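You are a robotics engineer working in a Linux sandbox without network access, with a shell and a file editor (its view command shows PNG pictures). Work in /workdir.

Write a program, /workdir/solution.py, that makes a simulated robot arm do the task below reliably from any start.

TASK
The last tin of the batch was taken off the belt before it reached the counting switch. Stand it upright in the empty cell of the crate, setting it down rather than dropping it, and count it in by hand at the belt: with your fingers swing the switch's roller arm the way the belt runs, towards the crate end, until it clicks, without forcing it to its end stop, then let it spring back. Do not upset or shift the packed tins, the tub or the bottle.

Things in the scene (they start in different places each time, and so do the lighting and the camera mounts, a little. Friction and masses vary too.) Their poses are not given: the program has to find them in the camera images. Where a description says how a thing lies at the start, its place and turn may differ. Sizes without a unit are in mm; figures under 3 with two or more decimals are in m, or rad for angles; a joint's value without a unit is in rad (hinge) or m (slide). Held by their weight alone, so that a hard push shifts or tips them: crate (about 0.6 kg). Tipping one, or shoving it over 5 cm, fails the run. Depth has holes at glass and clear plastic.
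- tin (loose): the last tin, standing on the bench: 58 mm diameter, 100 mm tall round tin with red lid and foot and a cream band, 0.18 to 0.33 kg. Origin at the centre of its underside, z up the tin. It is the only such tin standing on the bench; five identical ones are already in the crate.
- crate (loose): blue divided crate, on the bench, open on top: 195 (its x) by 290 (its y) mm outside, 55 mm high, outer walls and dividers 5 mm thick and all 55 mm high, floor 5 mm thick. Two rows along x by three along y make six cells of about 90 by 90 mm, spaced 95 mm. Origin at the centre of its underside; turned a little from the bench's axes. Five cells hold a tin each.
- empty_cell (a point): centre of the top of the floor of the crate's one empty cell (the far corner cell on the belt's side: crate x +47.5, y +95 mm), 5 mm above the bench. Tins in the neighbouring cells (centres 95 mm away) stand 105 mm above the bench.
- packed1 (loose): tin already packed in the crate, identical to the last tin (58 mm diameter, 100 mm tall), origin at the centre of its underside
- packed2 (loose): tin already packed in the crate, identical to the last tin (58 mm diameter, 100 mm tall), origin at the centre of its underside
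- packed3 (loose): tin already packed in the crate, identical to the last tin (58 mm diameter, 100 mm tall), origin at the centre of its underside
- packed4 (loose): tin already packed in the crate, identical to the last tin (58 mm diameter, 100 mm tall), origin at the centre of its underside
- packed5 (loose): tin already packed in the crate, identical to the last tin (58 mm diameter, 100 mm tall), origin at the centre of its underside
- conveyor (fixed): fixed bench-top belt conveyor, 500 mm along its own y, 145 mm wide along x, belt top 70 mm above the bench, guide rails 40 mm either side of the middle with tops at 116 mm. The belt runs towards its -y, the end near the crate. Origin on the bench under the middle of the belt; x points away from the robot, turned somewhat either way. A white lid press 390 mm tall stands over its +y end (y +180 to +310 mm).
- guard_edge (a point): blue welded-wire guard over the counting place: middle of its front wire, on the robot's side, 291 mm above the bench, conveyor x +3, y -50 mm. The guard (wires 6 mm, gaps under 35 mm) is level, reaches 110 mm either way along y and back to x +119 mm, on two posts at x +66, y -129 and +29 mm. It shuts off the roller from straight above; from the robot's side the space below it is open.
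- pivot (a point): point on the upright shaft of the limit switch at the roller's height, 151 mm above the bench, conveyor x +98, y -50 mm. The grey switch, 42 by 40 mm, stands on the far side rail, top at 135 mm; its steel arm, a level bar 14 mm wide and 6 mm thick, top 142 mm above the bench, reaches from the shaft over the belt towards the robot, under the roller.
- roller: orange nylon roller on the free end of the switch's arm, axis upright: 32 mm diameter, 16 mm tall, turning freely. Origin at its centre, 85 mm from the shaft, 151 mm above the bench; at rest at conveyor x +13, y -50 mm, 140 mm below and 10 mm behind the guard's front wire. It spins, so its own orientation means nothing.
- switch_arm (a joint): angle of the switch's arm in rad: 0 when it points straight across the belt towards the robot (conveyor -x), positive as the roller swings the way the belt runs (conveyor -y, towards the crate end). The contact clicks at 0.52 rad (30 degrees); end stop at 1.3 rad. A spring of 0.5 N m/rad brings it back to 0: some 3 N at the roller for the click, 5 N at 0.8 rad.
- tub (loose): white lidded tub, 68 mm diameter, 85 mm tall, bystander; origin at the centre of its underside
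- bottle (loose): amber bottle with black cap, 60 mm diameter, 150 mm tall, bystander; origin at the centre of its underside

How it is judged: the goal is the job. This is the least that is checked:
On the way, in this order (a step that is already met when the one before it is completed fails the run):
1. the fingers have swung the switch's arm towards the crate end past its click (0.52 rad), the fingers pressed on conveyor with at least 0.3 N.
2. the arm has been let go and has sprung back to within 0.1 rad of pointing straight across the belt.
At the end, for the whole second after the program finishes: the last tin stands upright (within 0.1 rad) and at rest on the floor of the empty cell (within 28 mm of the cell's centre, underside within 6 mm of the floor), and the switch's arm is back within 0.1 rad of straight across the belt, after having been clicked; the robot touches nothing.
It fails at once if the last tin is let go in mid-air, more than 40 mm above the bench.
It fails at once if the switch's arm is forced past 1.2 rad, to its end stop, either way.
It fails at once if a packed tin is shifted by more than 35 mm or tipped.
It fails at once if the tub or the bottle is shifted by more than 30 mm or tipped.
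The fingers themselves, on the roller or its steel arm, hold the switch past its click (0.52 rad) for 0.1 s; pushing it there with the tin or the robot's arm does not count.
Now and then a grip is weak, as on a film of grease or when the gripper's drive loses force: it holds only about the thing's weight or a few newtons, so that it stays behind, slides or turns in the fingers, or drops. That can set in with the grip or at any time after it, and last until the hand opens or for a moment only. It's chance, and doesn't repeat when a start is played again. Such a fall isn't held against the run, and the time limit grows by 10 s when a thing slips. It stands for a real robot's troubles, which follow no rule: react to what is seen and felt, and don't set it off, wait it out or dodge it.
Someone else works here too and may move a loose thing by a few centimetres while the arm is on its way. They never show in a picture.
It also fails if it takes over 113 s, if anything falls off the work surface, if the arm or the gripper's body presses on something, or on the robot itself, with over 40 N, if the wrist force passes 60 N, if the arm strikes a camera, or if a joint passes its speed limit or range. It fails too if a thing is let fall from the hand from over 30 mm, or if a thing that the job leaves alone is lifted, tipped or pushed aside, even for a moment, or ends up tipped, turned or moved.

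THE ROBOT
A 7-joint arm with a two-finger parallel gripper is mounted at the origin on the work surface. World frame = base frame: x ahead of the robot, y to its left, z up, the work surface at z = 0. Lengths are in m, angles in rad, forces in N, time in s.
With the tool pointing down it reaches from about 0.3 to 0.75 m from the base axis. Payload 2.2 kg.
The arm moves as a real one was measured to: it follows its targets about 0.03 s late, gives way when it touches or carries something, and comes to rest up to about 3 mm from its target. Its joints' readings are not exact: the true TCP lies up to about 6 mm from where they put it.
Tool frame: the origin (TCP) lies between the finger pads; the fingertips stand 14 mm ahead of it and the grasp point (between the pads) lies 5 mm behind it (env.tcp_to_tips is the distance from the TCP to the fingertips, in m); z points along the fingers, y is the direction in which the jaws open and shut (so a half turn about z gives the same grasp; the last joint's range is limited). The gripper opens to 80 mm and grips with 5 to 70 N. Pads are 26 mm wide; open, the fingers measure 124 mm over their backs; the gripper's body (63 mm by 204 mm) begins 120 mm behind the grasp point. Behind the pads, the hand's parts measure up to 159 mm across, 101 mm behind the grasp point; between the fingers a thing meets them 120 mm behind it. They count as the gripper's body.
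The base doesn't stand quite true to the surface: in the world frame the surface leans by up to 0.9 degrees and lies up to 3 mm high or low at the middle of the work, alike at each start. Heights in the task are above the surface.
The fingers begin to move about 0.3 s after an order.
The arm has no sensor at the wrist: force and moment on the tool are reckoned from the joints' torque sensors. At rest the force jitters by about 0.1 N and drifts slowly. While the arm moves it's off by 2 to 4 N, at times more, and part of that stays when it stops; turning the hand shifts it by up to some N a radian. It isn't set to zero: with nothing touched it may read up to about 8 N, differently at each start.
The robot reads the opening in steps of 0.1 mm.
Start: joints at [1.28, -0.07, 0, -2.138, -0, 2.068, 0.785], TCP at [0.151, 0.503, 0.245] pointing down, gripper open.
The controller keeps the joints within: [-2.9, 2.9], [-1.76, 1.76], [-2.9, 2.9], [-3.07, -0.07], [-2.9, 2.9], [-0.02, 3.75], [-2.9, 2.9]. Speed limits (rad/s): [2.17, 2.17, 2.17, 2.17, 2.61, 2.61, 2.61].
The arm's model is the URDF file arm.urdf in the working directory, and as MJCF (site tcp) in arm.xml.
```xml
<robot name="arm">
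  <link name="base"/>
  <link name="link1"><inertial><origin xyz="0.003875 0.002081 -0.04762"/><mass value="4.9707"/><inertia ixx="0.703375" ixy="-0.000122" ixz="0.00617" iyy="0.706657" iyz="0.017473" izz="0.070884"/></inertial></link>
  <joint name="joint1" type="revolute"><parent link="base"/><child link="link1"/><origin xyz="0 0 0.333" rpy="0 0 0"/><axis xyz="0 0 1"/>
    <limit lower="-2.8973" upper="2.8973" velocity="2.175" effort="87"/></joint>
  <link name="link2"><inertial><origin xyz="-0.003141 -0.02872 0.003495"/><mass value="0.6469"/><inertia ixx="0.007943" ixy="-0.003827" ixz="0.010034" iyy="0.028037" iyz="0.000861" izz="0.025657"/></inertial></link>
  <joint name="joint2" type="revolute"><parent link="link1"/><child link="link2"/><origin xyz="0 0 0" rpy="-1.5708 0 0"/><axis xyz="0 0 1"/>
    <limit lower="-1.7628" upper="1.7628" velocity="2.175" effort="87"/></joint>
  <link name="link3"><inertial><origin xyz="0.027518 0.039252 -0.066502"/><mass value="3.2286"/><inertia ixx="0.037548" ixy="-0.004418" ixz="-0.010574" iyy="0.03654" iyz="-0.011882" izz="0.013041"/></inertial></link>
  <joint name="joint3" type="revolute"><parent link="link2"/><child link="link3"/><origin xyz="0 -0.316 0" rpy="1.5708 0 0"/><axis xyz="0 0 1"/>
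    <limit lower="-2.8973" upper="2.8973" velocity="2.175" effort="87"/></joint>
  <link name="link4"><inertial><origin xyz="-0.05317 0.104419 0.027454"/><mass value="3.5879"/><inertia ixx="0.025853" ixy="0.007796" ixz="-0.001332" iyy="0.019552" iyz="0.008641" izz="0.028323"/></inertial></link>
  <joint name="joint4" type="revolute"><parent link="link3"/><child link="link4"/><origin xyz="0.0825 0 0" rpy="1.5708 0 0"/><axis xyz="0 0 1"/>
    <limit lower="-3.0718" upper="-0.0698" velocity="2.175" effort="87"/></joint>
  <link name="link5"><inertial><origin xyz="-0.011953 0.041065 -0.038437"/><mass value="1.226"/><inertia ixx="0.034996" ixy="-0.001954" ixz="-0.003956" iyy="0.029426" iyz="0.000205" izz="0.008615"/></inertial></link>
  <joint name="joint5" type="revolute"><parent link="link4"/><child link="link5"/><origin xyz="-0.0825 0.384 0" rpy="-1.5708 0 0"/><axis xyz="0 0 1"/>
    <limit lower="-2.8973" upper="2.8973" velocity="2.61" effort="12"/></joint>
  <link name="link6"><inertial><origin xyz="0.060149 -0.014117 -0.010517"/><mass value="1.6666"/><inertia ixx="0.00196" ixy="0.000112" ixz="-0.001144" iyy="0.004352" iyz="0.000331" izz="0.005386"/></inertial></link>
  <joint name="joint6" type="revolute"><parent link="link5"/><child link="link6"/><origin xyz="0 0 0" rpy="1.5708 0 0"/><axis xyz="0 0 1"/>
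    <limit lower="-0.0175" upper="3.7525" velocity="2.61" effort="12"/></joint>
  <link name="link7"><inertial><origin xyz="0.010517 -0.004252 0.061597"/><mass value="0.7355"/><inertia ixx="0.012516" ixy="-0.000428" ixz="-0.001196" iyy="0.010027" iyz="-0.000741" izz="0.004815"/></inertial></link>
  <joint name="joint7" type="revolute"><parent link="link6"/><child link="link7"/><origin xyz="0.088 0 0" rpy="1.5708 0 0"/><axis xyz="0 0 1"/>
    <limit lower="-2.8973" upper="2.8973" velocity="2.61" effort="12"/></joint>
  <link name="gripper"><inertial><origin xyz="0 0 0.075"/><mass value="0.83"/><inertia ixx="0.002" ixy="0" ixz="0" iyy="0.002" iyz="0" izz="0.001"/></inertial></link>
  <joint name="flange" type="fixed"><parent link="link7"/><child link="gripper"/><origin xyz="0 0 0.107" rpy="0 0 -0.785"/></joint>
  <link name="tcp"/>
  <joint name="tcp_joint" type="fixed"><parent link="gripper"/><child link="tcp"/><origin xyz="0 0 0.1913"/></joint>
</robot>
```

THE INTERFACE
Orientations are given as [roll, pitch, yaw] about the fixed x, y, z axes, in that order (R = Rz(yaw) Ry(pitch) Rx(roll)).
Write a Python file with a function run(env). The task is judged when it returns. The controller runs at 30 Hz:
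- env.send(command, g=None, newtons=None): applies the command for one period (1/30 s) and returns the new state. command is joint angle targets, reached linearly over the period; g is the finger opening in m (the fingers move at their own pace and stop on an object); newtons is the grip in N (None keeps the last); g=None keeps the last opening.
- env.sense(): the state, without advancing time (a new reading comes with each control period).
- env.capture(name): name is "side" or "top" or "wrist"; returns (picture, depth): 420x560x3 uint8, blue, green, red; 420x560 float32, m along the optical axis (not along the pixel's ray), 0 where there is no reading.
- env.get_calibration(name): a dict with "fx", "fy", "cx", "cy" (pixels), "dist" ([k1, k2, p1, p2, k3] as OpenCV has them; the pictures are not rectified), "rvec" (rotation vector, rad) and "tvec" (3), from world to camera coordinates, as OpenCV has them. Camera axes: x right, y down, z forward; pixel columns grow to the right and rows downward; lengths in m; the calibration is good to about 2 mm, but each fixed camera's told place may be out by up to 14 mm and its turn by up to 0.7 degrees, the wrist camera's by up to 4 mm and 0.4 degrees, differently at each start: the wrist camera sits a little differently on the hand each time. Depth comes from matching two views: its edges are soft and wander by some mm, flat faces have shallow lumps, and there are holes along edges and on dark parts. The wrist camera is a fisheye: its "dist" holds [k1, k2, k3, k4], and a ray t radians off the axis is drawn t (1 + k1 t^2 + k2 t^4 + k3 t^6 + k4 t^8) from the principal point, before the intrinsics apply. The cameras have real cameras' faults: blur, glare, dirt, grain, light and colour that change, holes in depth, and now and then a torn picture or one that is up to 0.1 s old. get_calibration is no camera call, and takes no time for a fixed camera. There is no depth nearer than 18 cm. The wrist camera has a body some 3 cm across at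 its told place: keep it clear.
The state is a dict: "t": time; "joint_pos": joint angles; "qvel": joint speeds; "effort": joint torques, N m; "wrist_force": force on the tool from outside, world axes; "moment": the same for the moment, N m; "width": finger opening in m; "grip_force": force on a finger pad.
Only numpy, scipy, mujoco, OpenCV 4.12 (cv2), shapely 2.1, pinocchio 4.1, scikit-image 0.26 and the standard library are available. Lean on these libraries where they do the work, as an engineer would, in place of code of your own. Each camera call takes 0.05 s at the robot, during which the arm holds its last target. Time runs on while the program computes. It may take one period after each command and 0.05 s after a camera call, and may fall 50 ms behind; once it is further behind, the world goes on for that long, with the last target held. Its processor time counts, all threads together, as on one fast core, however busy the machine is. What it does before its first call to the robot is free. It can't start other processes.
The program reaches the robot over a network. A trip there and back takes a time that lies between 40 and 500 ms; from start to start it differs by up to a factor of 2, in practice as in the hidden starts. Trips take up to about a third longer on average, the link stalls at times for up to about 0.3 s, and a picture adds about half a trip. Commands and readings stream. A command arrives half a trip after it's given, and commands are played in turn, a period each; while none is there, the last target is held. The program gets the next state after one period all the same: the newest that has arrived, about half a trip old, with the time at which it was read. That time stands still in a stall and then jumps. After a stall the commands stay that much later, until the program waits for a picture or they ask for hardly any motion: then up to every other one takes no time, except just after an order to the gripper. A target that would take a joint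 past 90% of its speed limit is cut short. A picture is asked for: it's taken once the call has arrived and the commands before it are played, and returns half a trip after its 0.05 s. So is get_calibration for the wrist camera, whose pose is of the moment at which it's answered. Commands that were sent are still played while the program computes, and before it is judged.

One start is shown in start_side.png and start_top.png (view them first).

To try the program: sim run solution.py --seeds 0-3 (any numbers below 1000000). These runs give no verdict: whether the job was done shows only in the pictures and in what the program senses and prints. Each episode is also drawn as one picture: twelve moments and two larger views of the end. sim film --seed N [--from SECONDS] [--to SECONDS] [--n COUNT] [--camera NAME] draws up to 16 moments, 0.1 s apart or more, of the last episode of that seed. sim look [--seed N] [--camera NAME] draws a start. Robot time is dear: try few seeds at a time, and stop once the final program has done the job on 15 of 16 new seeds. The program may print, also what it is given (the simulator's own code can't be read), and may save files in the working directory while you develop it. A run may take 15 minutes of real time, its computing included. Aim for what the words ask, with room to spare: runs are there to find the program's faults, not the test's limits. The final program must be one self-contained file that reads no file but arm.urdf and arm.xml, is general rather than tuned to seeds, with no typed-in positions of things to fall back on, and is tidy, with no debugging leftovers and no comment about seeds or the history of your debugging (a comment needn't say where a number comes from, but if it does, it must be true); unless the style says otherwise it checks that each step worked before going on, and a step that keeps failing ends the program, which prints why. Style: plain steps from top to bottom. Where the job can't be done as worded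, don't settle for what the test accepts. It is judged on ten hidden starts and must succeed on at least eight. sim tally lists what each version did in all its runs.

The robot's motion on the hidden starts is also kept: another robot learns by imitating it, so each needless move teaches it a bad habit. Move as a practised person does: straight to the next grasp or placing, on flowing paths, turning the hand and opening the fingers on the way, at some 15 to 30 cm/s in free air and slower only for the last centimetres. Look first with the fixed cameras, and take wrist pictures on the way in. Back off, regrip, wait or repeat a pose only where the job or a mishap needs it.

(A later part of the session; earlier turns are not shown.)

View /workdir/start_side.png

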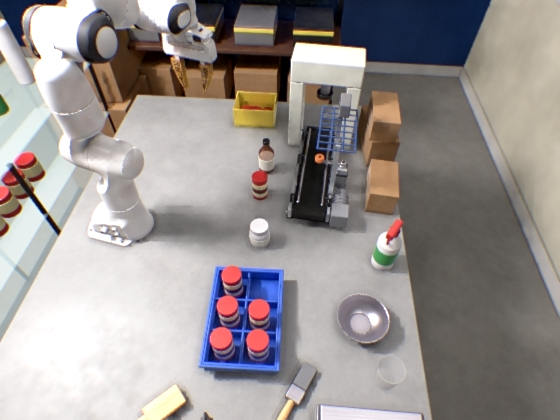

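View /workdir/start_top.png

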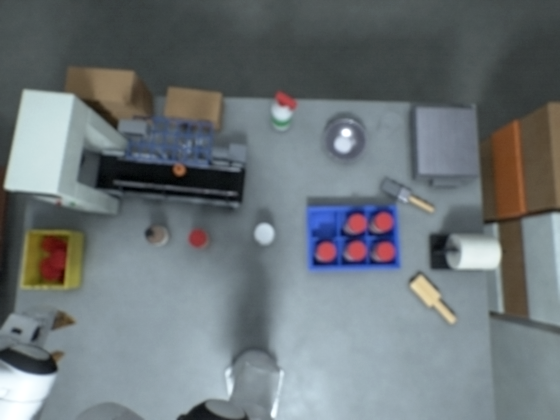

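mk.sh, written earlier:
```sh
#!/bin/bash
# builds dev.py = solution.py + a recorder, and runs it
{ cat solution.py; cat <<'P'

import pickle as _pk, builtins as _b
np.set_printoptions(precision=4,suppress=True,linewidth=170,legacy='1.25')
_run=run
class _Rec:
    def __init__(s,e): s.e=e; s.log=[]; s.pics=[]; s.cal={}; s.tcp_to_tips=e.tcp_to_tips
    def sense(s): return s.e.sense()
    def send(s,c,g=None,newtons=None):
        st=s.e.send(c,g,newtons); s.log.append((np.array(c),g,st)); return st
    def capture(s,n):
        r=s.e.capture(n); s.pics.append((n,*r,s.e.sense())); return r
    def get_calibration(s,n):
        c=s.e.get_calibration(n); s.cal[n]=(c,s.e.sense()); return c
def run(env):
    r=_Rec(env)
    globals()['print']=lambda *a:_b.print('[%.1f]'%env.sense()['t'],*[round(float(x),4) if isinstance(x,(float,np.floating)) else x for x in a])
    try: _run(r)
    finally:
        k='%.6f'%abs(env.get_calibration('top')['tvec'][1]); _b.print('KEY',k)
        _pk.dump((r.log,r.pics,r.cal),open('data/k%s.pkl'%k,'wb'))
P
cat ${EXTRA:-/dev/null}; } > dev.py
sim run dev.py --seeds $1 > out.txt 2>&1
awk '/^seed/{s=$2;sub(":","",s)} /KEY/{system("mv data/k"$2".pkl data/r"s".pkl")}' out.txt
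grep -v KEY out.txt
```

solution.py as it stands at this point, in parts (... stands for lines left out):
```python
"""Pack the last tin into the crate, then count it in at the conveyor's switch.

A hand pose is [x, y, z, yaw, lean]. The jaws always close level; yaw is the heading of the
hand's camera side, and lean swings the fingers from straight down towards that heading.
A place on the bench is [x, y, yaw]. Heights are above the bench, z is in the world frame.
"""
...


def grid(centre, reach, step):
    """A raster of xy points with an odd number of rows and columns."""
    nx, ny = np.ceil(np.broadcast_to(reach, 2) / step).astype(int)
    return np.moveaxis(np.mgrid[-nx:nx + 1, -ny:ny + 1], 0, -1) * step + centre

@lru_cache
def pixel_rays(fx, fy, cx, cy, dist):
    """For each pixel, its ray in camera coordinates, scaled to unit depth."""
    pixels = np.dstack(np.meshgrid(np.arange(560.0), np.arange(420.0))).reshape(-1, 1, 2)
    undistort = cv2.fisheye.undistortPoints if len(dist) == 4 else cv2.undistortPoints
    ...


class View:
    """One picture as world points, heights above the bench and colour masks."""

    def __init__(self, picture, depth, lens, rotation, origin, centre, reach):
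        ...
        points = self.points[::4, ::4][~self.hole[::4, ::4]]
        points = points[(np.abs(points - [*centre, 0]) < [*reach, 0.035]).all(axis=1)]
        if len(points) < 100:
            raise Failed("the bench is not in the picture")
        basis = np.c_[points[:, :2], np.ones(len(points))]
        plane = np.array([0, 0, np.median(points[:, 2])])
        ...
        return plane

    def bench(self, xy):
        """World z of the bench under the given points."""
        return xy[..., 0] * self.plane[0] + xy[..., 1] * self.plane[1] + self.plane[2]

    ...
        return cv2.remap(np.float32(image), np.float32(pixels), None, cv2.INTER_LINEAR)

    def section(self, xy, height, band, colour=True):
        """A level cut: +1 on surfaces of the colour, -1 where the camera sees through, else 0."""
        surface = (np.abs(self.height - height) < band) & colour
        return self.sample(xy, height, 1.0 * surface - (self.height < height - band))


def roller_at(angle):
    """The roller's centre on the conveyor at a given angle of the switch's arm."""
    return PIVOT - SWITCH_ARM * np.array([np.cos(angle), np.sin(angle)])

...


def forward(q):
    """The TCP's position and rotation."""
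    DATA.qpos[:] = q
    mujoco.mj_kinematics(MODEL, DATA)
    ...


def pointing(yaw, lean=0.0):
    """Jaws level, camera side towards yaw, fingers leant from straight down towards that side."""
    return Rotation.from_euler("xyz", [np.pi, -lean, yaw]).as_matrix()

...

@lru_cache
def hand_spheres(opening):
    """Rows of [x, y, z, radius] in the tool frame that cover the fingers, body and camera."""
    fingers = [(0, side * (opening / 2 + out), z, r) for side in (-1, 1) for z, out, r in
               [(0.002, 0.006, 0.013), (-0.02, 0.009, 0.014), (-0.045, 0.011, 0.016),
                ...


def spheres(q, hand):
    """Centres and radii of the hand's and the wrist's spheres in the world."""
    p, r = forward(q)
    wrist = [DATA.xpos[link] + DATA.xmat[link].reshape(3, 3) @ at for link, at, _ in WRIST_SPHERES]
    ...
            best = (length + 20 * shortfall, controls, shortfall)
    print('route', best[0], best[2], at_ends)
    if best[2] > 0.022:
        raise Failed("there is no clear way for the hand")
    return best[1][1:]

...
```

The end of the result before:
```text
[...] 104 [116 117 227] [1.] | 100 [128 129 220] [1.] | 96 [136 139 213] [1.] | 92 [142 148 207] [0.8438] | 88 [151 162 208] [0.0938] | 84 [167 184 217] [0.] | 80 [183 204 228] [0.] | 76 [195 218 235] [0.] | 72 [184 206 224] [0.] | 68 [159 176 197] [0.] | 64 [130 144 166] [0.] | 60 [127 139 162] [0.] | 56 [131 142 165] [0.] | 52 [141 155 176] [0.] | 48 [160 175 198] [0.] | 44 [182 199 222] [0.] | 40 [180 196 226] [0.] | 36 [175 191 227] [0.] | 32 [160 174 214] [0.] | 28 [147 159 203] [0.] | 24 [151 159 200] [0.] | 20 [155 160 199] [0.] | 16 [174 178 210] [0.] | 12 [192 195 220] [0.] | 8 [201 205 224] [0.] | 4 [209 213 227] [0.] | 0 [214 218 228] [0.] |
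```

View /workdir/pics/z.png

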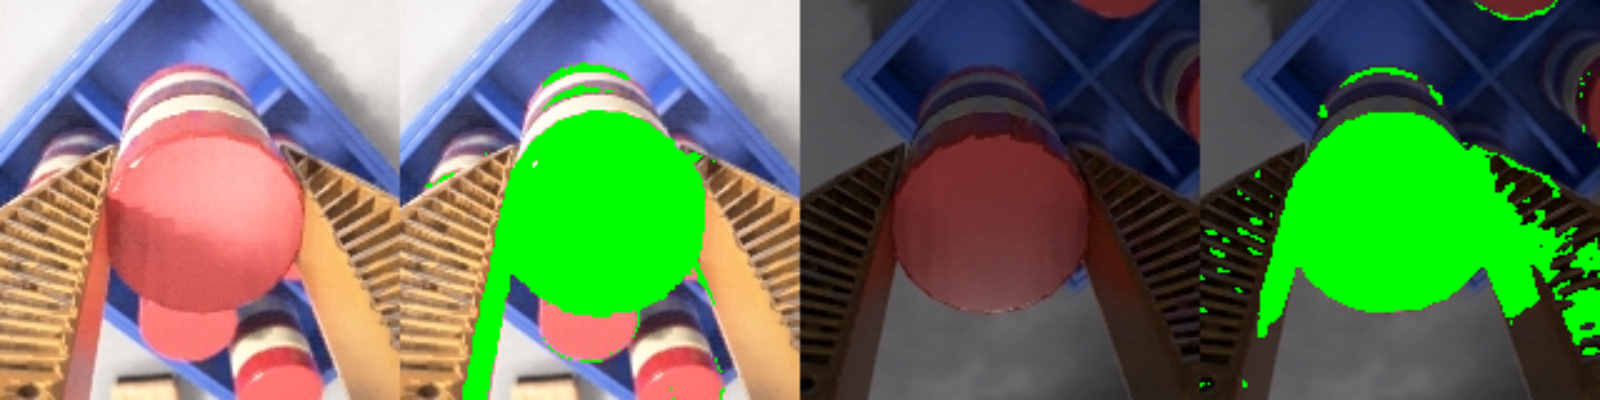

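```bash
cd /workdir; cat > solution.py <<'E'
"""Pack the last tin into the crate, then count it in at the conveyor's switch.

A place on the bench is [x, y, yaw]. A height is above the bench; z is in the world frame.
"""
from collections import namedtuple
from functools import lru_cache

import cv2
import mujoco
import numpy as np
import shapely
from scipy.interpolate import BSpline
from scipy.ndimage import gaussian_filter1d
from scipy.optimize import least_squares
from scipy.spatial import cKDTree
from scipy.spatial.transform import Rotation

cv2.setNumThreads(1)

# The things, each in its own frame.
TIN_RADIUS, TIN_HEIGHT, LID_HEIGHT = 0.029, 0.100, 0.017
BOTTLE_RADIUS, BOTTLE_HEIGHT = 0.030, 0.150
CRATE_FLOOR, CRATE_HEIGHT = 0.005, 0.055
CELLS = [(x, y) for x in (-0.0475, 0.0475) for y in (-0.095, 0.0, 0.095)]
EMPTY_CELL = CELLS[-1]
CRATE = shapely.box(-0.0975, -0.145, 0.0975, 0.145)
CRATE_WALLS = CRATE - shapely.MultiPoint(CELLS).buffer(0.045, cap_style="square")
PACKED_TINS = shapely.MultiPoint(CELLS[:-1]).buffer(TIN_RADIUS)
BELT = shapely.box(-0.0725, -0.25, 0.0725, 0.18)
RAILS = shapely.box(-0.043, -0.23, 0.043, 0.18)
PRESS = shapely.box(-0.13, 0.18, 0.13, 0.31)
GUARD = shapely.box(0.0, -0.163, 0.122, 0.063)
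RAIL_HEIGHT, GUARD_HEIGHT, PRESS_HEIGHT = 0.116, 0.291, 0.390
PIVOT = np.array([0.098, -0.050])
ARM_LENGTH, ROLLER_RADIUS, ROLLER_HEIGHT = 0.085, 0.016, 0.151
CLICK_ANGLE = 0.52

# How the job is done.
WORK_CENTRE, WORK_REACH = np.array([0.5, 0.0]), np.array([0.4, 0.7])    # the area searched
PERIOD = 1 / 30
UP = np.array([0.0, 0.0, 1.0])
OPEN, RELEASE = 0.080, 0.076
GRIP, TURNING_GRIP = 25.0, 55.0     # for a standing tin, and for one that has to be stood up
GRASP_HEIGHT = 0.072                # TCP over the tin's foot: the fingertips clear the crate's walls
FINGER_THICKNESS = 0.012            # from the pad to where the finger's back meets the roller
PUSH_ANGLE = 0.78
ATTEMPTS = 4

Tin = namedtuple("Tin", "centre axis")          # the axis points from foot to lid
Grasp = namedtuple("Grasp", "yaw lean upright_lean")


class Failed(Exception):
    """The job cannot be completed."""


# ---------------------------------------------------------------- geometry

def turn(yaw):
    return np.array([[np.cos(yaw), -np.sin(yaw)], [np.sin(yaw), np.cos(yaw)]])


def to_world(place, xy):
    return np.asarray(xy) @ turn(place[2]).T + place[:2]


def to_local(place, xy):
    return (np.asarray(xy) - place[:2]) @ turn(place[2])


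def unit(vector):
    return vector / np.linalg.norm(vector)


def distance(a, b):
    return np.linalg.norm(a - b, axis=-1)


def disc(radius, centre=(0, 0)):
    return shapely.Point(centre).buffer(radius)


def inside(shape, xy):
    shapely.prepare(shape)
    return shapely.contains_xy(shape, xy[..., 0], xy[..., 1])


def grid(centre, reach, step):
    """A raster of xy points with an odd number of rows and columns."""
    nx, ny = np.ceil(np.broadcast_to(reach, 2) / step).astype(int)
    return np.moveaxis(np.mgrid[-nx:nx + 1, -ny:ny + 1], 0, -1) * step + centre


def prism(shape, place, low, high, filled=True):
    """Points on the sides of an upright prism and, if filled, on its top."""
    outline = shapely.get_coordinates(shape.simplify(0.001).segmentize(0.01))
    layers = [(outline, z) for z in np.arange(high, low, -0.012)]
    if filled:
        raster = grid(shape.centroid.coords[0], 0.15, 0.012)
        layers.append((raster[inside(shape, raster)], high))
    return np.vstack([np.c_[to_world(place, xy), np.full(len(xy), z)] for xy, z in layers])


def roller_at(angle):
    """The roller's centre on the conveyor at a given angle of the switch's arm."""
    return PIVOT - ARM_LENGTH * np.array([np.cos(angle), np.sin(angle)])


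def outside_tin(tin, points):
    """Signed distances from the tin's surface."""
    along = (points - tin.centre) @ tin.axis
    across = distance(points, tin.centre + np.outer(along, tin.axis))
    return np.maximum(np.abs(along) - TIN_HEIGHT / 2, across - TIN_RADIUS)


def is_standing(tin):
    return tin.axis[2] > np.cos(0.12)


# ---------------------------------------------------------------- seeing

@lru_cache
def pixel_rays(fx, fy, cx, cy, dist):
    """For each pixel, its ray in camera coordinates, scaled to unit depth."""
    pixels = np.dstack(np.meshgrid(np.arange(560.0), np.arange(420.0))).reshape(-1, 1, 2)
    undistort = cv2.fisheye.undistortPoints if len(dist) == 4 else cv2.undistortPoints
    xy = undistort(pixels, np.array([[fx, 0, cx], [0, fy, cy], [0, 0, 1]]), np.array(dist))
    return np.dstack([xy.reshape(420, 560, 2), np.ones((420, 560))]).astype(np.float32)


class View:
    """One picture as world points, heights above the bench and colour masks."""

    def __init__(self, picture, depth, lens, rotation, origin, centre, reach):
        self.lens, self.rotation, self.origin = lens, rotation, origin
        rays = pixel_rays(lens["fx"], lens["fy"], lens["cx"], lens["cy"], tuple(lens["dist"]))
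        self.rays = cv2.transform(rays, rotation)
        self.points = self.rays * depth[..., None] + origin.astype(np.float32)
        self.hole = depth <= 0
        self.plane = self._fit_bench(centre, reach)
        self.height = np.where(self.hole, np.nan, self.points[..., 2] - self.bench(self.points))

        colour = cv2.GaussianBlur(picture.astype(np.float32), (0, 0), 0.8)
        grey = np.median(colour[::4, ::4][np.abs(self.height[::4, ::4]) < 0.008], axis=0) + 1
        b, g, r = cv2.split(colour * (grey.mean() / grey) + 4)
        self.redness = np.log(r / g)
        self.red = (r > 1.3 * g) & (g - b < 0.3 * (r - b))
        self.blue = (b > 1.35 * r) & (b > 1.15 * g)
        self.warmth = np.maximum(r - b, 0)

    def _fit_bench(self, centre, reach):
        points = self.points[::4, ::4][~self.hole[::4, ::4]]
        points = points[(np.abs(points - [*centre, 0]) < [*reach, 0.035]).all(axis=1)]
        if len(points) < 100:
            raise Failed("the bench is not in the picture")
        basis = np.c_[points[:, :2], np.ones(len(points))]
        plane = np.array([0, 0, np.median(points[:, 2])])
        for band in (0.015, 0.008, 0.005, 0.004):
            near = np.abs(basis @ plane - points[:, 2]) < band
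            plane = np.linalg.lstsq(basis[near], points[near, 2], rcond=None)[0]
        return plane

    def bench(self, xy):
        """World z of the bench under the given points."""
        return xy[..., 0] * self.plane[0] + xy[..., 1] * self.plane[1] + self.plane[2]

    def project(self, points):
        """Pixels of world points; the lenses' slight tangential distortion is left out."""
        lens, k = self.lens, self.lens["dist"]
        p = (points - self.origin) @ self.rotation
        off_axis = np.hypot(p[..., 0], p[..., 1]) + 1e-9
        if len(k) == 4:
            r, radial = np.arctan2(off_axis, p[..., 2]), [*k[::-1], 1]
        else:
            r, radial = off_axis / p[..., 2], [k[4], k[1], k[0], 1]
        xy = p[..., :2] * (r * np.polyval(radial, r * r) / off_axis)[..., None]
        return np.float32(xy * [lens["fx"], lens["fy"]] + [lens["cx"], lens["cy"]])

    def sample(self, xy, height, image):
        """The image resampled on a level raster; 0 where that is out of the picture."""
        pixels = self.project(np.dstack([xy, self.bench(xy) + height]))
        return cv2.remap(np.float32(image), pixels, None, cv2.INTER_LINEAR)

    def section(self, xy, height, band, colour=True):
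        """A level cut: +1 on surfaces of the colour, -1 where the camera sees through, else 0."""
        surface = (np.abs(self.height - height) < band) & colour
        return self.sample(xy, height, 1.0 * surface - (self.height < height - band))


def fixed_view(env, name):
    lens = env.get_calibration(name)
    rotation = cv2.Rodrigues(np.asarray(lens["rvec"]))[0].T
    origin = -rotation @ lens["tvec"]
    return View(*env.capture(name), lens, rotation, origin, WORK_CENTRE, WORK_REACH)


def match(xy, layers, yaws=(0.0,), allowed=True):
    """The place at which shapes best cover their rasters, and a score of at most 1.

    Each layer is (raster, shape, width of the empty border expected around the shape).
    """
    step = xy[1, 0, 0] - xy[0, 0, 0]
    scores = np.zeros((len(yaws), *xy.shape[:2]), np.float32)
    for raster, shape, border in layers:
        outer = shape.buffer(border)
        local = grid(0, distance(shapely.get_coordinates(outer), 0).max(), step)
        on, off = inside(shape, local), inside(outer - shape, local)
        template = np.float32(on / on.sum() - off / off.sum()) / (2 * len(layers))
        middle = len(template) // 2
        for score, yaw in zip(scores, yaws):
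            spin = cv2.getRotationMatrix2D((middle, middle), np.degrees(yaw), 1)
            score += cv2.filter2D(raster, -1, cv2.warpAffine(template, spin, template.shape),
                                  borderType=cv2.BORDER_CONSTANT)
    scores = np.where(allowed, scores, -1)
    peak = np.unravel_index(scores.argmax(), scores.shape)
    shoulder = scores[peak] - 0.03
    near = np.argwhere(scores > shoulder)
    k, i, j = near[np.abs(near - peak).max(axis=1) <= 3].T
    places = np.c_[xy[i, j], np.asarray(yaws)[k]]
    return np.average(places, axis=0, weights=scores[k, i, j] - shoulder), scores[peak]


def find_conveyor(top):
    def search(xy, yaws):
        return match(xy, [(top.section(xy, 0.085, 0.04), BELT, 0.03),
                          (top.section(xy, PRESS_HEIGHT, 0.03), PRESS, 0.03)], yaws)
    rough, _ = search(grid(WORK_CENTRE, WORK_REACH, 0.012), np.arange(-0.7, 0.71, 0.07))
    return search(grid(rough[:2], (0.28, 0.36), 0.005), rough[2] + np.linspace(-0.06, 0.06, 7))


def find_crate(view):
    xy = grid(WORK_CENTRE, WORK_REACH, 0.006)
    layers = [(view.sample(xy, CRATE_HEIGHT, 2 * view.blue - 1), CRATE - PACKED_TINS, 0.02),
              (view.section(xy, CRATE_FLOOR + TIN_HEIGHT, 0.025), PACKED_TINS, 0.015)]
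    return match(xy, layers, np.arange(-0.6, 0.61, 0.05))


def find_crate_close(view, guess):
    def search(centre, step, yaws, slack):
        xy = grid(centre, (0.12 + slack, 0.16 + slack), step)
        rim = view.section(xy, CRATE_HEIGHT, 0.015)
        return match(xy, [(rim, CRATE_WALLS.buffer(0.0015), 0.014)], yaws, distance(xy, centre) < slack)
    rough, _ = search(guess[:2], 0.003, guess[2] + np.linspace(-0.35, 0.35, 15), 0.075)
    return search(rough[:2], 0.0015, rough[2] + np.linspace(-0.04, 0.04, 5), 0.01)


def find_lid(view, crate, xy, band):
    """The lid of a tin that stands on the bench, outside the crate."""
    red = view.red & ~(np.abs(view.height - TIN_HEIGHT) > 2 * band)
    layers = [(view.section(xy, TIN_HEIGHT, band), disc(TIN_RADIUS), 0.012),
              (view.sample(xy, TIN_HEIGHT, 2 * red - 1), disc(TIN_RADIUS), 0.012)]
    return match(xy, layers, allowed=~inside(CRATE, to_local(crate, xy)))


def find_bottle(top, side):
    """Its glass leaves holes in both cameras' depth, under a small cap."""
    xy = grid(WORK_CENTRE, WORK_REACH, 0.005)
    glass = [(view.sample(xy, 0.08, 2 * view.hole - 1), disc(BOTTLE_RADIUS), 0.02) for view in (top, side)]
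    return match(xy, [*glass, (top.section(xy, BOTTLE_HEIGHT, 0.025), disc(0.013), 0.03)])


def orange(view, xy, visible=True):
    """A raster at the roller's height: +1 where warmest in colour, -1 where not warm."""
    warmth = view.sample(xy, ROLLER_HEIGHT, view.warmth * (visible & ~(view.height < 0.06)))
    return np.minimum(2 * warmth / max(np.percentile(warmth, 98.5), 12) - 1, 1)


def find_roller(view, conveyor):
    xy = grid(to_world(conveyor, roller_at(0)), 0.06, 0.001)
    return match(xy, [(orange(view, xy), disc(ROLLER_RADIUS), 0.008)])


def find_switch(view, tcp, conveyor, angles, slack):
    """In a wrist view past the closed fingers: the pivot's place, turned as the switch's arm is."""
    origin, rays = (view.origin - tcp[0]) @ tcp[1], cv2.transform(view.rays, tcp[1].T)
    on_fingers = origin + rays * ((0.012 - origin[0]) / np.minimum(rays[..., :1], -1e-6))
    visible = np.abs(on_fingers[..., 1]) > 0.55 * (0.032 - on_fingers[..., 2])
    pivot = to_world(conveyor, PIVOT)
    xy = grid(to_world(conveyor, PIVOT - [0.05, 0.02]), 0.09, 0.0015)
    roller = disc(ROLLER_RADIUS, (-ARM_LENGTH, 0))
    arm = roller | shapely.LineString([(0, 0), (-ARM_LENGTH, 0)]).buffer(0.008) | disc(0.011)
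    layers = [(view.section(xy, 0.149, 0.012), arm, 0.01),
              (orange(view, xy, visible & ~(view.height < 0.13)), roller, 0.008)]
    return match(xy, layers, conveyor[2] + angles, distance(xy, pivot) < slack)


def find_stray_tin(view, scene, q):
    """The tin however it lies: a cylinder fitted to what is new and partly red. None if unseen."""
    new = (view.height > 0.015) & (view.height < 0.18) & ~view.blue
    new &= (np.abs(view.points[..., :2] - WORK_CENTRE) < WORK_REACH).all(axis=2)
    new[new] = view.height[new] > scene.skyline(view.points[new, :2]) + 0.012
    centres, radii = spheres(q, hand_spheres(OPEN))
    new[new] = (distance(view.points[new][:, None], centres) > radii + 0.012).all(axis=1)
    _, labels = cv2.connectedComponents(cv2.dilate(np.uint8(new), np.ones((3, 3))))
    red_counts = np.bincount(labels[new & view.red], minlength=1)
    for label in np.argsort(-red_counts)[:3]:
        if red_counts[label] >= 20:
            blob = new & (labels == label)
            tin = fit_tin(view.points[blob], view.redness[blob], view.origin)
            if tin:
                return tin
    return None


def fit_tin(points, redness, eye):
    """The tin whose surface the points lie on, or None if they are not shaped like one."""
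    some = np.float64(points[::len(points) // 400 + 1])
    start = np.median(some, axis=0)
    start += 0.02 * unit(start - eye)

    def residuals(x):
        tin = Tin(x[:3], unit(x[3:]))
        nearer = some + 0.005 * (eye - some) / distance(eye, some)[:, None]
        facing_away = np.maximum(outside_tin(tin, some) - outside_tin(tin, nearer), 0)
        return np.r_[outside_tin(tin, some), facing_away, 0.01 * (x[3:] @ x[3:] - 1)]
    axes = [UP, *(unit(np.array([np.cos(a), np.sin(a), 0.2])) for a in np.arange(5) * 2 * np.pi / 5)]
    fits = [least_squares(residuals, np.r_[start, axis], loss="soft_l1", f_scale=0.002,
                          x_scale=[1, 1, 1, 30, 30, 30], ftol=1e-3, max_nfev=25) for axis in axes]
    x = min(fits, key=lambda fit: fit.cost).x
    tin = Tin(x[:3], unit(x[3:]) * np.sign(x[5]))
    on = np.abs(outside_tin(tin, points)) < 0.006
    if on.mean() < 0.6 or np.linalg.norm(np.ptp(points[on], axis=0)) < 0.06:
        return None
    if tin.axis[2] < 0.85 and lid_end((points[on] - tin.centre) @ tin.axis, redness[on]) < 0:
        return Tin(tin.centre, -tin.axis)
    return tin


def lid_end(along, redness):
    """Positive if the lid is at the positive end: its red reaches further in than the foot's."""
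    ends = [redness[np.abs(side * along - 0.036) < 0.005] for side in (1, -1)]
    return ends[0].mean() - ends[1].mean() if all(map(len, ends)) else 1


def measure_slide(view, tcp, foot):
    """How far the held tin hangs below where it was grasped, from the outline of its lid."""
    p, r = tcp
    lid = 2.0 * (view.red & ~(view.height < 0.13)) - 1
    between_jaws = np.abs((view.origin + 0.15 * view.rays - p) @ r[:, 1]) < 0.016
    evidence = lid * between_jaws
    rim = prism(disc(TIN_RADIUS), np.zeros(3), -0.001, 0, filled=False) + p + r @ foot
    slides, scores = np.arange(-0.03, 0.046, 0.002), []
    for slide in slides:
        rims = np.vstack([rim + (TIN_HEIGHT - slide - drop) * UP for drop in (0, LID_HEIGHT)])
        outline = cv2.convexHull(np.int32(np.round(view.project(rims))))
        scores.append(evidence[cv2.fillConvexPoly(np.zeros(lid.shape, np.uint8), outline, 1) > 0].sum())
    print("DBG slide", slides[np.argmax(scores)], max(scores))
    return slides[np.argmax(scores)] if max(scores) > 1000 else 0.0


class Scene:
    """Where the conveyor and the crate are, and everything the hand must keep clear of."""

    def __init__(self, conveyor, crate, others):
        self.conveyor, self.others = conveyor, others
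        self.put_crate(crate)

    def put_crate(self, crate):
        self.crate = crate
        self.cell = to_world(crate, EMPTY_CELL)
        self.obstacles = cKDTree(np.vstack([
            self.others,
            prism(CRATE_WALLS, crate, 0.02, CRATE_HEIGHT, filled=False),
            prism(PACKED_TINS.buffer(0.005), crate, 0.05, CRATE_FLOOR + TIN_HEIGHT),
            prism(RAILS, self.conveyor, 0.11, RAIL_HEIGHT, filled=False),
            prism(GUARD, self.conveyor, 0.288, GUARD_HEIGHT),
            prism(PRESS, self.conveyor, 0, PRESS_HEIGHT)]))

    def add_surroundings(self, view, tin):
        """Note what now stands close to the tin."""
        near = (view.height > 0.04) & (view.height < 0.125)
        near &= distance(view.points[..., :2], tin.centre[:2]) < 0.12
        points = view.points[cv2.erode(np.uint8(near), np.ones((5, 5))) > 0][::9]
        self.others = np.vstack([self.others, points[outside_tin(tin, points) > 0.02]])
        self.put_crate(self.crate)

    def skyline(self, xy):
        """The height of the tallest known thing within about 15 mm of each point."""
        def cells(points):
            return tuple(np.clip((points[:, :2] + 1) / 0.005, 0, 399).astype(int).T)
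        heights = np.zeros((400, 400), np.float32)
        np.maximum.at(heights, cells(self.obstacles.data), np.float32(self.obstacles.data[:, 2]))
        return cv2.dilate(heights, cv2.getStructuringElement(cv2.MORPH_ELLIPSE, (7, 7)))[cells(xy)]


# ---------------------------------------------------------------- kinematics and paths

MODEL = mujoco.MjModel.from_xml_path("arm.xml")
DATA = mujoco.MjData(MODEL)
Q_MIN, Q_MAX = MODEL.jnt_range[:, 0] + 0.1, MODEL.jnt_range[:, 1] - 0.1
WRIST_SPHERES = [(5, (0, 0.06, 0), 0.062), (5, (0, 0.08, -0.1), 0.04), (6, (0, 0, 0), 0.055),
                 (6, (0.085, 0.03, 0), 0.052), (7, (0, 0, 0.02), 0.05), (7, (0, 0, 0.075), 0.05),
                 (7, (0.045, 0.045, 0.085), 0.03)]      # link, centre, radius


def forward(q):
    """The TCP's position and rotation."""
    DATA.qpos[:] = q
    mujoco.mj_kinematics(MODEL, DATA)
    return DATA.site_xpos[0].copy(), DATA.site_xmat[0].reshape(3, 3).copy()


def pointing(yaw, lean):
    """Jaws level, camera side towards yaw, fingers leant from straight down towards that side."""
    return Rotation.from_euler("xyz", [np.pi, -lean, yaw]).as_matrix()


def pose_error(q, position, rotation):
    """The twist from the TCP to the pose, and the TCP's Jacobian."""
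    p, r = forward(q)
    jacobian = np.zeros((6, 7))
    mujoco.mj_comPos(MODEL, DATA)
    mujoco.mj_jacSite(MODEL, DATA, jacobian[:3], jacobian[3:], 0)
    return np.r_[position - p, cv2.Rodrigues(rotation @ r.T)[0].ravel()], jacobian


def joints_along(positions, yaw, lean):
    """Elbow-up joint angles for each TCP position in turn; None if one is out of reach."""
    rotation, bearing = pointing(yaw, lean), np.arctan2(positions[0][1], positions[0][0])
    twist = (bearing + np.pi / 4 - yaw + np.pi) % (2 * np.pi) - np.pi
    q, found = np.clip([bearing, 0.2, 0, -2.2, 0, 2.4, twist], Q_MIN, Q_MAX), []
    for position in positions:
        for _ in range(30):
            error, jacobian = pose_error(q, position, rotation)
            if np.abs(error).max() < 2e-4:
                break
            jacobian, error = np.vstack([jacobian, 0.3 * np.eye(7)[2]]), np.r_[error, -0.3 * q[2]]
            step = np.linalg.solve(jacobian.T @ jacobian + 1e-4 * np.eye(7), jacobian.T @ error)
            q = np.clip(q + step * min(1, 0.4 / np.abs(step).max()), Q_MIN, Q_MAX)
        else:
            return None
        if found and np.abs(q - found[-1]).max() > 0.5:
            return None
        found.append(q)
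    return found


def shifted(q, position, damping=1e-4):
    """The nearest joint angles that take the TCP to the position with the hand turned as it is."""
    rotation, weights = forward(q)[1], np.repeat([1, 0.3], 3)
    for _ in range(4):
        error, jacobian = pose_error(q, position, rotation)
        j = jacobian * weights[:, None]
        step = np.linalg.solve(j.T @ j + damping * np.eye(7), j.T @ (error * weights))
        q = np.clip(q + step, Q_MIN, Q_MAX)
    return q


@lru_cache
def hand_spheres(opening):
    """Rows of [x, y, z, radius] in the tool frame that cover the fingers, body and camera."""
    finger = [(0.002, 0.004, 0.013), (-0.02, 0.009, 0.014), (-0.045, 0.014, 0.018),
              (-0.075, 0.018, 0.021), (-0.105, 0.019, 0.022)]
    fingers = [(0, side * (opening / 2 + out), z, r) for z, out, r in finger for side in (-1, 1)]
    body = [(0, y, z, 0.035) for y in np.linspace(-0.07, 0.07, 5) for z in (-0.15, -0.175)]
    return np.array([*fingers, *body, (0.074, -0.01, -0.171, 0.022), (0.05, 0, -0.18, 0.03)])


def spheres(q, hand):
    """Centres and radii of the hand's and the wrist's spheres in the world."""
    p, r = forward(q)
    wrist = [DATA.xpos[link] + DATA.xmat[link].reshape(3, 3) @ at for link, at, _ in WRIST_SPHERES]
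    radii = np.r_[hand[:, 3], [radius for *_, radius in WRIST_SPHERES]]
    return np.vstack([hand[:, :3] @ r.T + p, wrist]), radii


def gaps(scene, path, hand):
    """For each joint pose and sphere, the gap to the bench or the nearest obstacle, up to 45 mm."""
    centres, radii = map(np.array, zip(*(spheres(q, hand) for q in path)))
    nearest = scene.obstacles.query(centres, distance_upper_bound=0.11)[0]
    return np.minimum(np.minimum(nearest, centres[..., 2] + 0.005) - radii, 0.045)


def spline(controls, count):
    """Joint poses and TCP positions along the curve that rounds the control poses' corners."""
    degree = min(2, len(controls) - 1)
    knots = np.r_[[0] * degree, np.linspace(0, 1, len(controls) - degree + 1), [1] * degree]
    path = BSpline(knots, np.array(controls), degree)(np.linspace(0, 1, count))
    return path, np.array([forward(q)[0] for q in path])


def route(scene, start, ending, hand, lifts=(0.0,)):
    """Control poses of the shortest clear path that rises by one of the lifts and ends as given."""
    p0, p1 = forward(start)[0], forward(ending[0])[0]
    detours = [(0.5, 0, 0), (0.5, 0, 0.04), (0.5, 0.05, 0), (0.5, 0.05, 0.04), (0.5, 0.1, 0),
               (0.75, 0, 0.05), (0.75, 0.06, 0), (0.75, 0.06, 0.05), (0.75, 0.12, 0),
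               (0.25, 0.06, 0), (0.5, 0.1, 0.08)]       # share of the way, towards the base, upwards
    options = []
    for lift in lifts:
        head = [start, shifted(start, p0 + lift * UP)] if lift else [start]
        for share, inwards, upwards in detours:
            via = (1 - share) * (p0 + lift * UP) + share * p1
            via += [*(-inwards * unit(via[:2])), upwards]
            controls = [*head, shifted((1 - share) * head[-1] + share * ending[0], via, 0.005), *ending]
            path, tcp = spline(controls, 30)
            options.append((distance(tcp[1:], tcp[:-1]).sum(), controls, path, tcp))

    at_ends = gaps(scene, [start, ending[-1]], hand)
    best_cost, best = np.inf, None
    for length, controls, path, tcp in sorted(options, key=lambda option: option[0]):
        if length > best_cost:
            break
        room = gaps(scene, path, hand)
        from_ends = distance(tcp[:, None, :2], tcp[[0, -1], :2])[..., None]
        wanted = np.minimum(0.035, (np.minimum(at_ends - 0.003, 0.025) + 0.5 * from_ends).min(axis=1))
        shortfall = np.maximum(wanted - room, 0).max(axis=1)
        cost = length + 8 * shortfall.max() + 15 * shortfall.mean()
        if cost < best_cost and (room > np.minimum(at_ends.min(axis=0) - 0.005, 0)).all():
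            best_cost, best = cost, controls[1:]
            dbg = (length, shortfall.max(), room.min(), tcp[:, 2].max())  # DBG
    if best is None:
        raise Failed("there is no clear way for the hand")
    print("DBG route", *dbg)
    return best


# ---------------------------------------------------------------- moving

class Robot:
    def __init__(self, env):
        self.env = env
        self.lens = env.get_calibration("wrist")
        self.target = np.array(env.sense()["joint_pos"])
        p, r = forward(self.target)
        camera = cv2.Rodrigues(np.asarray(self.lens["rvec"]))[0].T
        self.camera_rotation = r.T @ camera
        self.camera_position = r.T @ (-camera @ self.lens["tvec"] - p)

    def tcp(self):
        return forward(self.env.sense()["joint_pos"])

    def force(self):
        return np.array(self.env.sense()["wrist_force"])

    def move(self, controls, speed=0.28, finish=(0.0, 0.0), opening=None, after=0.0, stop=None):
        """Follow a smooth path; False if stop(state) cut it short.

        finish is (length, speed) of a slower last stretch. The opening is ordered once the TCP
        has gone the distance `after`.
        """
        path, tcp = spline([self.target, *controls], 150)
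        steps = distance(tcp[1:], tcp[:-1])
        travelled = np.r_[0, np.cumsum(steps)]
        steps = np.maximum(steps, 0.2 * np.abs(np.diff(path, axis=0)).max(axis=1)) + 1e-9
        along = np.r_[0, np.cumsum(steps)]
        limit = np.where(travelled[-1] - travelled < finish[0], finish[1], speed)
        limit[[0, -1]] = 0
        acceleration = 0.8
        speeds = np.sqrt((limit ** 2 + 2 * acceleration * np.abs(along[:, None] - along)).min(axis=1))
        times = np.r_[0, np.cumsum(2 * steps / (speeds[1:] + speeds[:-1]))]
        ticks = np.arange(-2 * PERIOD, times[-1] + 4 * PERIOD, PERIOD)
        commands = np.stack([np.interp(ticks, times, joint) for joint in path.T], axis=1)
        commands = gaussian_filter1d(commands, 1.5, axis=0, mode="nearest", radius=3)
        for command, gone in zip(commands, np.interp(ticks, times, travelled)):
            state = self.env.send(command, opening if gone >= after else None)
            velocity, self.target = command - self.target, command
            if stop and stop(state):
                for share in (0.75, 0.5, 0.25):
                    self.target = self.target + share * velocity
                    self.env.send(self.target)
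                return False
        return True

    def wait(self, seconds, until=None, opening=None, newtons=None):
        """Stay put for at most the given time; True as soon as until(state) holds."""
        for _ in range(round(seconds / PERIOD)):
            state = self.env.send(self.target, opening, newtons)
            if until and until(state):
                return True
        return False

    def open(self, opening):
        if not self.wait(2.5, lambda state: state["width"] > 0.064, opening):
            raise Failed("the fingers do not open")

    def look(self):
        self.wait(2 * PERIOD)
        picture, depth = self.env.capture("wrist")
        p, r = self.tcp()
        return View(picture, depth, self.lens, r @ self.camera_rotation, p + r @ self.camera_position,
                    p[:2], (0.25, 0.25))


def hand_is_empty(state):
    return state["width"] < 0.04


def bump_from(force):
    """A stop rule for a hand that meets something it should not."""
    return lambda state: distance(state["wrist_force"], force) > 18


# ---------------------------------------------------------------- the steps

def survey(env):
    """Find the things with the fixed cameras: the top one's layout, placed between the two."""
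    for _ in range(ATTEMPTS):
        top, side = fixed_view(env, "top"), fixed_view(env, "side")
        conveyor, conveyor_score = find_conveyor(top)
        sightings = []
        for view in (top, side):
            crate = find_crate(view)
            lid = find_lid(view, crate[0], grid(WORK_CENTRE, WORK_REACH, 0.004), 0.018)
            sightings.append([crate, lid, find_roller(view, conveyor)])
        places = np.array([[place for place, _ in row] for row in sightings])
        seen = np.array([[score for _, score in row] for row in sightings]) > [0.3, 0.5, 0.25]
        print("DBG survey", conveyor, conveyor_score, np.array([[score for _, score in row] for row in sightings]).ravel(), (places[1] - places[0])[:, :2].ravel())
        if conveyor_score > 0.3 and seen.any(axis=0).all():
            break
    else:
        raise Failed("the fixed cameras do not show the conveyor, the crate and the tin")

    offsets = (places[1] - places[0]) * [1, 1, 0]
    agreed = seen.all(axis=0) & (distance(offsets, 0) < 0.06)
    shift = np.median(offsets[agreed], axis=0) / 2 if agreed.any() else np.zeros(3)
    crate, lid, roller = np.where(seen[0, :, None], places[0] + shift, places[1] - shift)
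    conveyor[:2] += roller[:2] - to_world(conveyor, roller_at(0))

    raised = (top.height > 0.025) & (top.height < 0.26) & (top.points[..., 0] > 0.25)
    points = np.c_[top.points[raised, :2], top.height[raised]] + shift
    modelled = inside(CRATE.buffer(0.02), to_local(crate, points[:, :2]))
    modelled |= distance(points[:, :2], lid[:2]) < 0.05
    bottle = prism(disc(BOTTLE_RADIUS), find_bottle(top, side)[0] + shift, 0.03, BOTTLE_HEIGHT)
    print("DBG bottle", *find_bottle(top, side))
    scene = Scene(conveyor, crate, np.vstack([points[~modelled], bottle]))
    return scene, Tin(np.r_[lid[:2], TIN_HEIGHT / 2], UP)


def way_in(tin, grasp, backs):
    """Joint poses at the given distances back from the grasp, along the fingers."""
    position = tin.centre + (GRASP_HEIGHT - TIN_HEIGHT / 2 + 0.005 * abs(grasp.upright_lean)) * tin.axis
    fingers = pointing(grasp.yaw, grasp.lean)[:, 2]
    return joints_along([position - back * fingers for back in backs], grasp.yaw, grasp.lean)


def choose_grasp(scene, tin, preferred, enough):
    """The grasp across the tin, nearest the preferred one, that leaves enough room around the hand."""
    if is_standing(tin):
        grasps = [Grasp(preferred.yaw + twist, lean, lean)
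                  for twist in np.linspace(-2, 2, 21) for lean in (0, 0.2, -0.2, 0.4, -0.4)]
    else:
        heading, tilt = np.arctan2(tin.axis[1], tin.axis[0]), np.arccos(tin.axis[2])
        grasps = [Grasp(yaw, side * (lean - tilt), side * lean) for lean in np.arange(0, 1.11, 0.1)
                  for yaw, side in ((heading, 1), (heading - np.copysign(np.pi, heading), -1))]

    def awkwardness(grasp):
        return (0.006 * abs(grasp.yaw - preferred.yaw) + 0.03 * abs(grasp.lean - preferred.lean)
                + 0.02 * grasp.upright_lean ** 2)
    best_cost, best = np.inf, None
    for grasp in sorted(grasps, key=awkwardness):
        if awkwardness(grasp) > best_cost:
            break
        poses = way_in(tin, grasp, (0, 0.04, 0.08, 0.12))
        if poses:
            room = gaps(scene, poses[:3], hand_spheres(OPEN)).min()
            cost = awkwardness(grasp) + max(enough - room, 0)
            if room > 0 and cost < best_cost and choose_placing(scene, grasp.upright_lean) is not None:
                best_cost, best = cost, grasp
                dbg = room  # DBG
    if best is None:
        raise Failed("the hand cannot get at the tin where it is")
    print("DBG grasp", *best, dbg)
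    return best


def choose_placing(scene, lean):
    """The hand's yaw at the cell, or None: jaws on a diagonal and, by choice, the crate in view."""
    heights = CRATE_FLOOR + GRASP_HEIGHT + np.array([0, 0.05, 0.1, 0.14])
    best_cost, best = np.inf, None
    for twist in np.pi / 4 * np.array([-1, -3, 1, 3, -2, 0, 2, 4]):
        poses = joints_along([np.r_[scene.cell, z] for z in heights], scene.crate[2] + twist, lean)
        if poses:
            room = gaps(scene, poses, hand_spheres(RELEASE)).min()
            cost = 0.002 * abs(twist + np.pi / 4) + max(0.014 - room, 0)
            if room > 0.002 and cost < best_cost:
                best_cost, best = cost, scene.crate[2] + twist
    return best


def see_tin(robot, scene, guess):
    """The tin, measured with the wrist camera."""
    for _ in range(2):
        view = robot.look()
        lid, score = find_lid(view, scene.crate, grid(guess.centre[:2], 0.13, 0.001), 0.008)
        print("DBG lid", guess.centre, lid, score)
        if score > 0.55:
            tin = Tin(np.r_[lid[:2], view.bench(lid) + TIN_HEIGHT / 2], UP)
        else:
            tin = find_stray_tin(view, scene, robot.target)
            print("DBG stray", tin)
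        if tin:
            scene.add_surroundings(view, tin)
            return tin
    return None


def pick(robot, scene, guess):
    """Grasp the tin. Returns the grasp and the tin's foot in the tool frame, or None on a miss."""
    hand = hand_spheres(OPEN)
    grasp = Grasp(0.0, 0.0, 0.0)
    if is_standing(guess):
        grasp = choose_grasp(scene, guess, grasp, 0.035)
        ending = way_in(guess, grasp, (0.12, 0.08))
    else:
        ending = joints_along([guess.centre + [-0.06, 0, 0.15]], 0.0, 0.0)
        if ending is None:
            raise Failed("the tin has fallen out of reach")
    robot.move(route(scene, robot.target, ending, hand), opening=OPEN)

    tin = see_tin(robot, scene, guess)
    if tin is None:
        return None
    planned, grasp = grasp, choose_grasp(scene, tin, grasp, 0.012)
    if grasp == planned and distance(tin.centre, guess.centre) < 0.03:
        controls = way_in(tin, grasp, (0.07, 0.04, 0))
    else:
        controls = route(scene, robot.target, way_in(tin, grasp, (0.09, 0.05, 0)), hand, (0, 0.05))
    if not robot.move(controls, 0.17, finish=(0.02, 0.08), stop=bump_from(robot.force())):
        return None

    def closed(state):
        widths.append((state["t"], state["width"]))
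        earlier = [width for t, width in widths if t < state["t"] - 0.06]
        return state["width"] < 0.072 and bool(earlier) and abs(earlier[-1] - state["width"]) < 0.0005
    widths = []
    robot.wait(3.0, closed, 0.0, GRIP if is_standing(tin) else TURNING_GRIP)
    state = robot.env.sense()
    print("DBG grip", state["width"], state["grip_force"])
    if abs(state["width"] - 2 * TIN_RADIUS) > 0.006:
        return None
    p, r = robot.tcp()
    return grasp, (tin.centre - TIN_HEIGHT / 2 * tin.axis - p) @ r * [1, 0, 1]


def place(robot, scene, grasp, foot):
    """Carry the tin to the empty cell and set it on the floor; False if it is lost on the way."""
    lean = grasp.upright_lean
    yaw = choose_placing(scene, lean)
    rotation = pointing(yaw, lean)
    hand = np.vstack([hand_spheres(2 * TIN_RADIUS),
                      [[*(foot + height * rotation[2]), TIN_RADIUS] for height in (0.02, 0.045, 0.07)]])

    def over_cell(*foot_levels):
        poses = joints_along([np.r_[scene.cell, z] - rotation @ foot for z in foot_levels], yaw, lean)
        if poses is None:
            raise Failed("the empty cell is out of reach")
        return poses

    def support(state):
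        return state["wrist_force"][2] - hanging

    above = 0.135
    carry = route(scene, robot.target, over_cell(above), hand, (0.1, 0.14, 0.18, 0.22))
    if not robot.move(carry, stop=hand_is_empty):
        return False

    for _ in range(ATTEMPTS):
        view = robot.look()
        if hand_is_empty(robot.env.sense()):
            return False
        crate, score = find_crate_close(view, scene.crate)
        print("DBG crate", scene.crate, crate, score, yaw - crate[2])
        if score < 0.15:
            continue
        scene.put_crate(crate)
        slide = measure_slide(view, robot.tcp(), foot)
        level = view.bench(scene.cell) + CRATE_FLOOR + (slide if abs(slide) > 0.007 else 0) - 0.002
        hanging = robot.force()[2]

        # Go down until the floor takes the weight.
        descent = over_cell(max(above - 0.01, level + 0.09), level + 0.075, level + 0.04, level)
        for _ in range(8):
            robot.move(descent, 0.18, finish=(0.014, 0.035),
                       stop=lambda state: hand_is_empty(state) or support(state) > 12)
            if robot.wait(1.0, lambda state: hand_is_empty(state) or
                          (support(state) > 4 and np.abs(state["qvel"]).max() < 0.03)):
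                break
            level -= 0.004
            descent = over_cell(level)
        else:
            raise Failed("the tin does not meet the floor of the cell")
        if hand_is_empty(robot.env.sense()):
            return False
        p, r = robot.tcp()
        print("DBG down", (p + r @ foot)[2] - level, support(robot.env.sense()))
        if (p + r @ foot)[2] - level < 0.015:
            return True
        robot.move(over_cell(0.08, above))
    raise Failed("the tin could not be set down in the cell")


def is_packed(view, scene):
    """Whether a level lid shows in the last cell, at the height of a tin standing on its floor."""
    xy = grid(scene.cell, 0.09, 0.002)
    lids = view.section(xy, CRATE_FLOOR + TIN_HEIGHT, 0.014, view.redness > 0.1)
    _, score = match(xy, [(lids, disc(TIN_RADIUS), 0.01)], allowed=distance(xy, scene.cell) < 0.045)
    print("DBG packed", _[:2] - scene.cell, score)
    return score > 0.5


def recover_tin(robot, scene):
    """Open the hand, get it clear and find where the tin has got to."""
    robot.open(OPEN)
    p, _ = forward(robot.target)
    if p[2] < 0.15:
        robot.move([shifted(robot.target, np.r_[p[:2], 0.18])])
    for attempt in range(3):
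        for name in ("wrist", "side", "top"):
            view = robot.look() if name == "wrist" else fixed_view(robot.env, name)
            tin = find_stray_tin(view, scene, robot.target)
            print("DBG recover", name, tin)
            if tin:
                return tin
        if attempt == 0:
            aside = joints_along([np.r_[0.3 * unit(p[:2]), 0.3]], np.arctan2(p[1], p[0]), 0.0)
            robot.move(route(scene, robot.target, aside, hand_spheres(OPEN)))
    raise Failed("the tin is nowhere to be seen")


def pressing(conveyor, bench, angle, gap=0.0, back=0.0):
    """Joint angles with the closed fingers' back against the roller, leaning in under the guard.

    The wrist is nearly straight there, so the hand's exact turn gives way to an easy posture.
    """
    roller = np.r_[to_world(conveyor, roller_at(angle)), bench + ROLLER_HEIGHT]
    ideal, hand = pointing(conveyor[2] + 0.1, 0.8), hand_spheres(0.0)
    easy = np.array([np.arctan2(roller[1], roller[0]), 0.2, 0, -2.55, 0, 3.55, np.pi / 4])

    def residuals(q):
        p, r = forward(q)
        touch = roller - (ROLLER_RADIUS + gap) * unit((r[:, 1] + 0.2 * r[:, 2]) * [1, 1, 0])
        centres = hand[:, :3] @ r.T + p
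        x, z = to_local(conveyor, centres[:, :2])[:, 0], centres[:, 2] - bench - GUARD_HEIGHT
        crowding = np.maximum(0.028 + hand[:, 3] - np.hypot(np.minimum(x, 0), z), 0)
        return np.r_[1000 * (p + r @ [0, FINGER_THICKNESS, back] - touch), 150 * crowding,
                     3 * cv2.Rodrigues(r @ ideal.T)[0].ravel(), 1.2 * q[[2, 4]], 0.3 * (q - easy)]
    return least_squares(residuals, easy, bounds=(Q_MIN, Q_MAX), ftol=1e-4, max_nfev=60).x


def go_to_switch(robot, scene):
    """Rise clear of the tin and bring the closing fingers to just short of the roller."""
    ready = pressing(scene.conveyor, 0.0, 0.0, gap=0.025, back=0.06)
    controls = route(scene, robot.target, [ready], hand_spheres(RELEASE), (0.12, 0.16, 0.2))
    robot.move(controls, opening=0.0, after=0.1)


def pack(robot, scene, tin):
    """Get the tin into its cell, and leave the hand at the switch."""
    for _ in range(ATTEMPTS):
        if not (is_standing(tin) and distance(tin.centre[:2], scene.cell) < 0.035):
            held = pick(robot, scene, tin)
            if not (held and place(robot, scene, *held)):
                print("The tin is not in the hand; looking for it.")
                tin = recover_tin(robot, scene)
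                continue
            robot.open(RELEASE)
        go_to_switch(robot, scene)
        if any(is_packed(fixed_view(robot.env, name), scene) for name in ("top", "side", "top")):
            return
        print("The tin does not stand in its cell; looking for it.")
        tin = recover_tin(robot, scene)
    raise Failed(f"the tin is still not packed after {ATTEMPTS} tries")


def see_switch(robot, conveyor, angles, slack):
    """The pivot's position, the arm's angle and the bench's z, from the wrist camera."""
    for _ in range(3):
        view = robot.look()
        pivot, score = find_switch(view, robot.tcp(), conveyor, angles, slack)
        print("DBG switch", to_local(conveyor, pivot[:2]) - PIVOT, pivot[2] - conveyor[2], score, robot.env.sense()["grip_force"], robot.force())
        if score > 0.2:
            return pivot[:2], pivot[2] - conveyor[2], view.bench(to_world(conveyor, roller_at(0)))
    raise Failed("the wrist camera does not show the switch's arm")


def count_in(robot, scene):
    """Swing the roller past the click, then ease it back and let go."""
    ready, conveyor = robot.target, scene.conveyor.copy()
    pivot, angle, bench = see_switch(robot, conveyor, np.linspace(-0.04, 0.04, 3), 0.04)
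    conveyor[2] += angle
    conveyor[:2] += pivot - to_world(conveyor, PIVOT)
    swing = np.arange(-0.15, 1.25, 0.04)

    aim = PUSH_ANGLE
    for _ in range(3):
        beside = pressing(conveyor, bench, 0.0, gap=0.022)
        arc = [pressing(conveyor, bench, angle) for angle in np.linspace(0, aim, 4)]
        print("DBG arc", np.abs(np.diff([ready, beside, *arc], axis=0)).max(axis=1), gaps(scene, [beside, *arc], hand_spheres(0.0)[6:]).min(axis=1))
        robot.move([beside, *arc], 0.15, finish=(0.07, 0.08), stop=bump_from(robot.force()))
        _, reached, _ = see_switch(robot, conveyor, swing, 0.006)
        passed = int(distance(np.array(arc), robot.target).argmin())
        robot.move([*arc[:passed][::-1], beside, ready], 0.15)
        _, rest, _ = see_switch(robot, conveyor, swing, 0.006)
        if abs(rest) > 0.1:
            raise Failed(f"the switch's arm stays at {rest:.2f} rad")
        if reached > CLICK_ANGLE + 0.06:
            return reached
        aim += 0.08
    raise Failed("the switch's arm was not seen past its click")


def run(env):
    try:
        robot = Robot(env)
        scene, tin = survey(env)
        pack(robot, scene, tin)
        reached = count_in(robot, scene)
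        print(f"The tin is packed and counted in: the switch swung to {reached:.2f} rad and came back.")
    except Failed as reason:
        print(f"Stopped: {reason}.")
E
sed -i 's/(.22,.22)/(.25,.25)/' off.py; ./mk.sh 2-7
```

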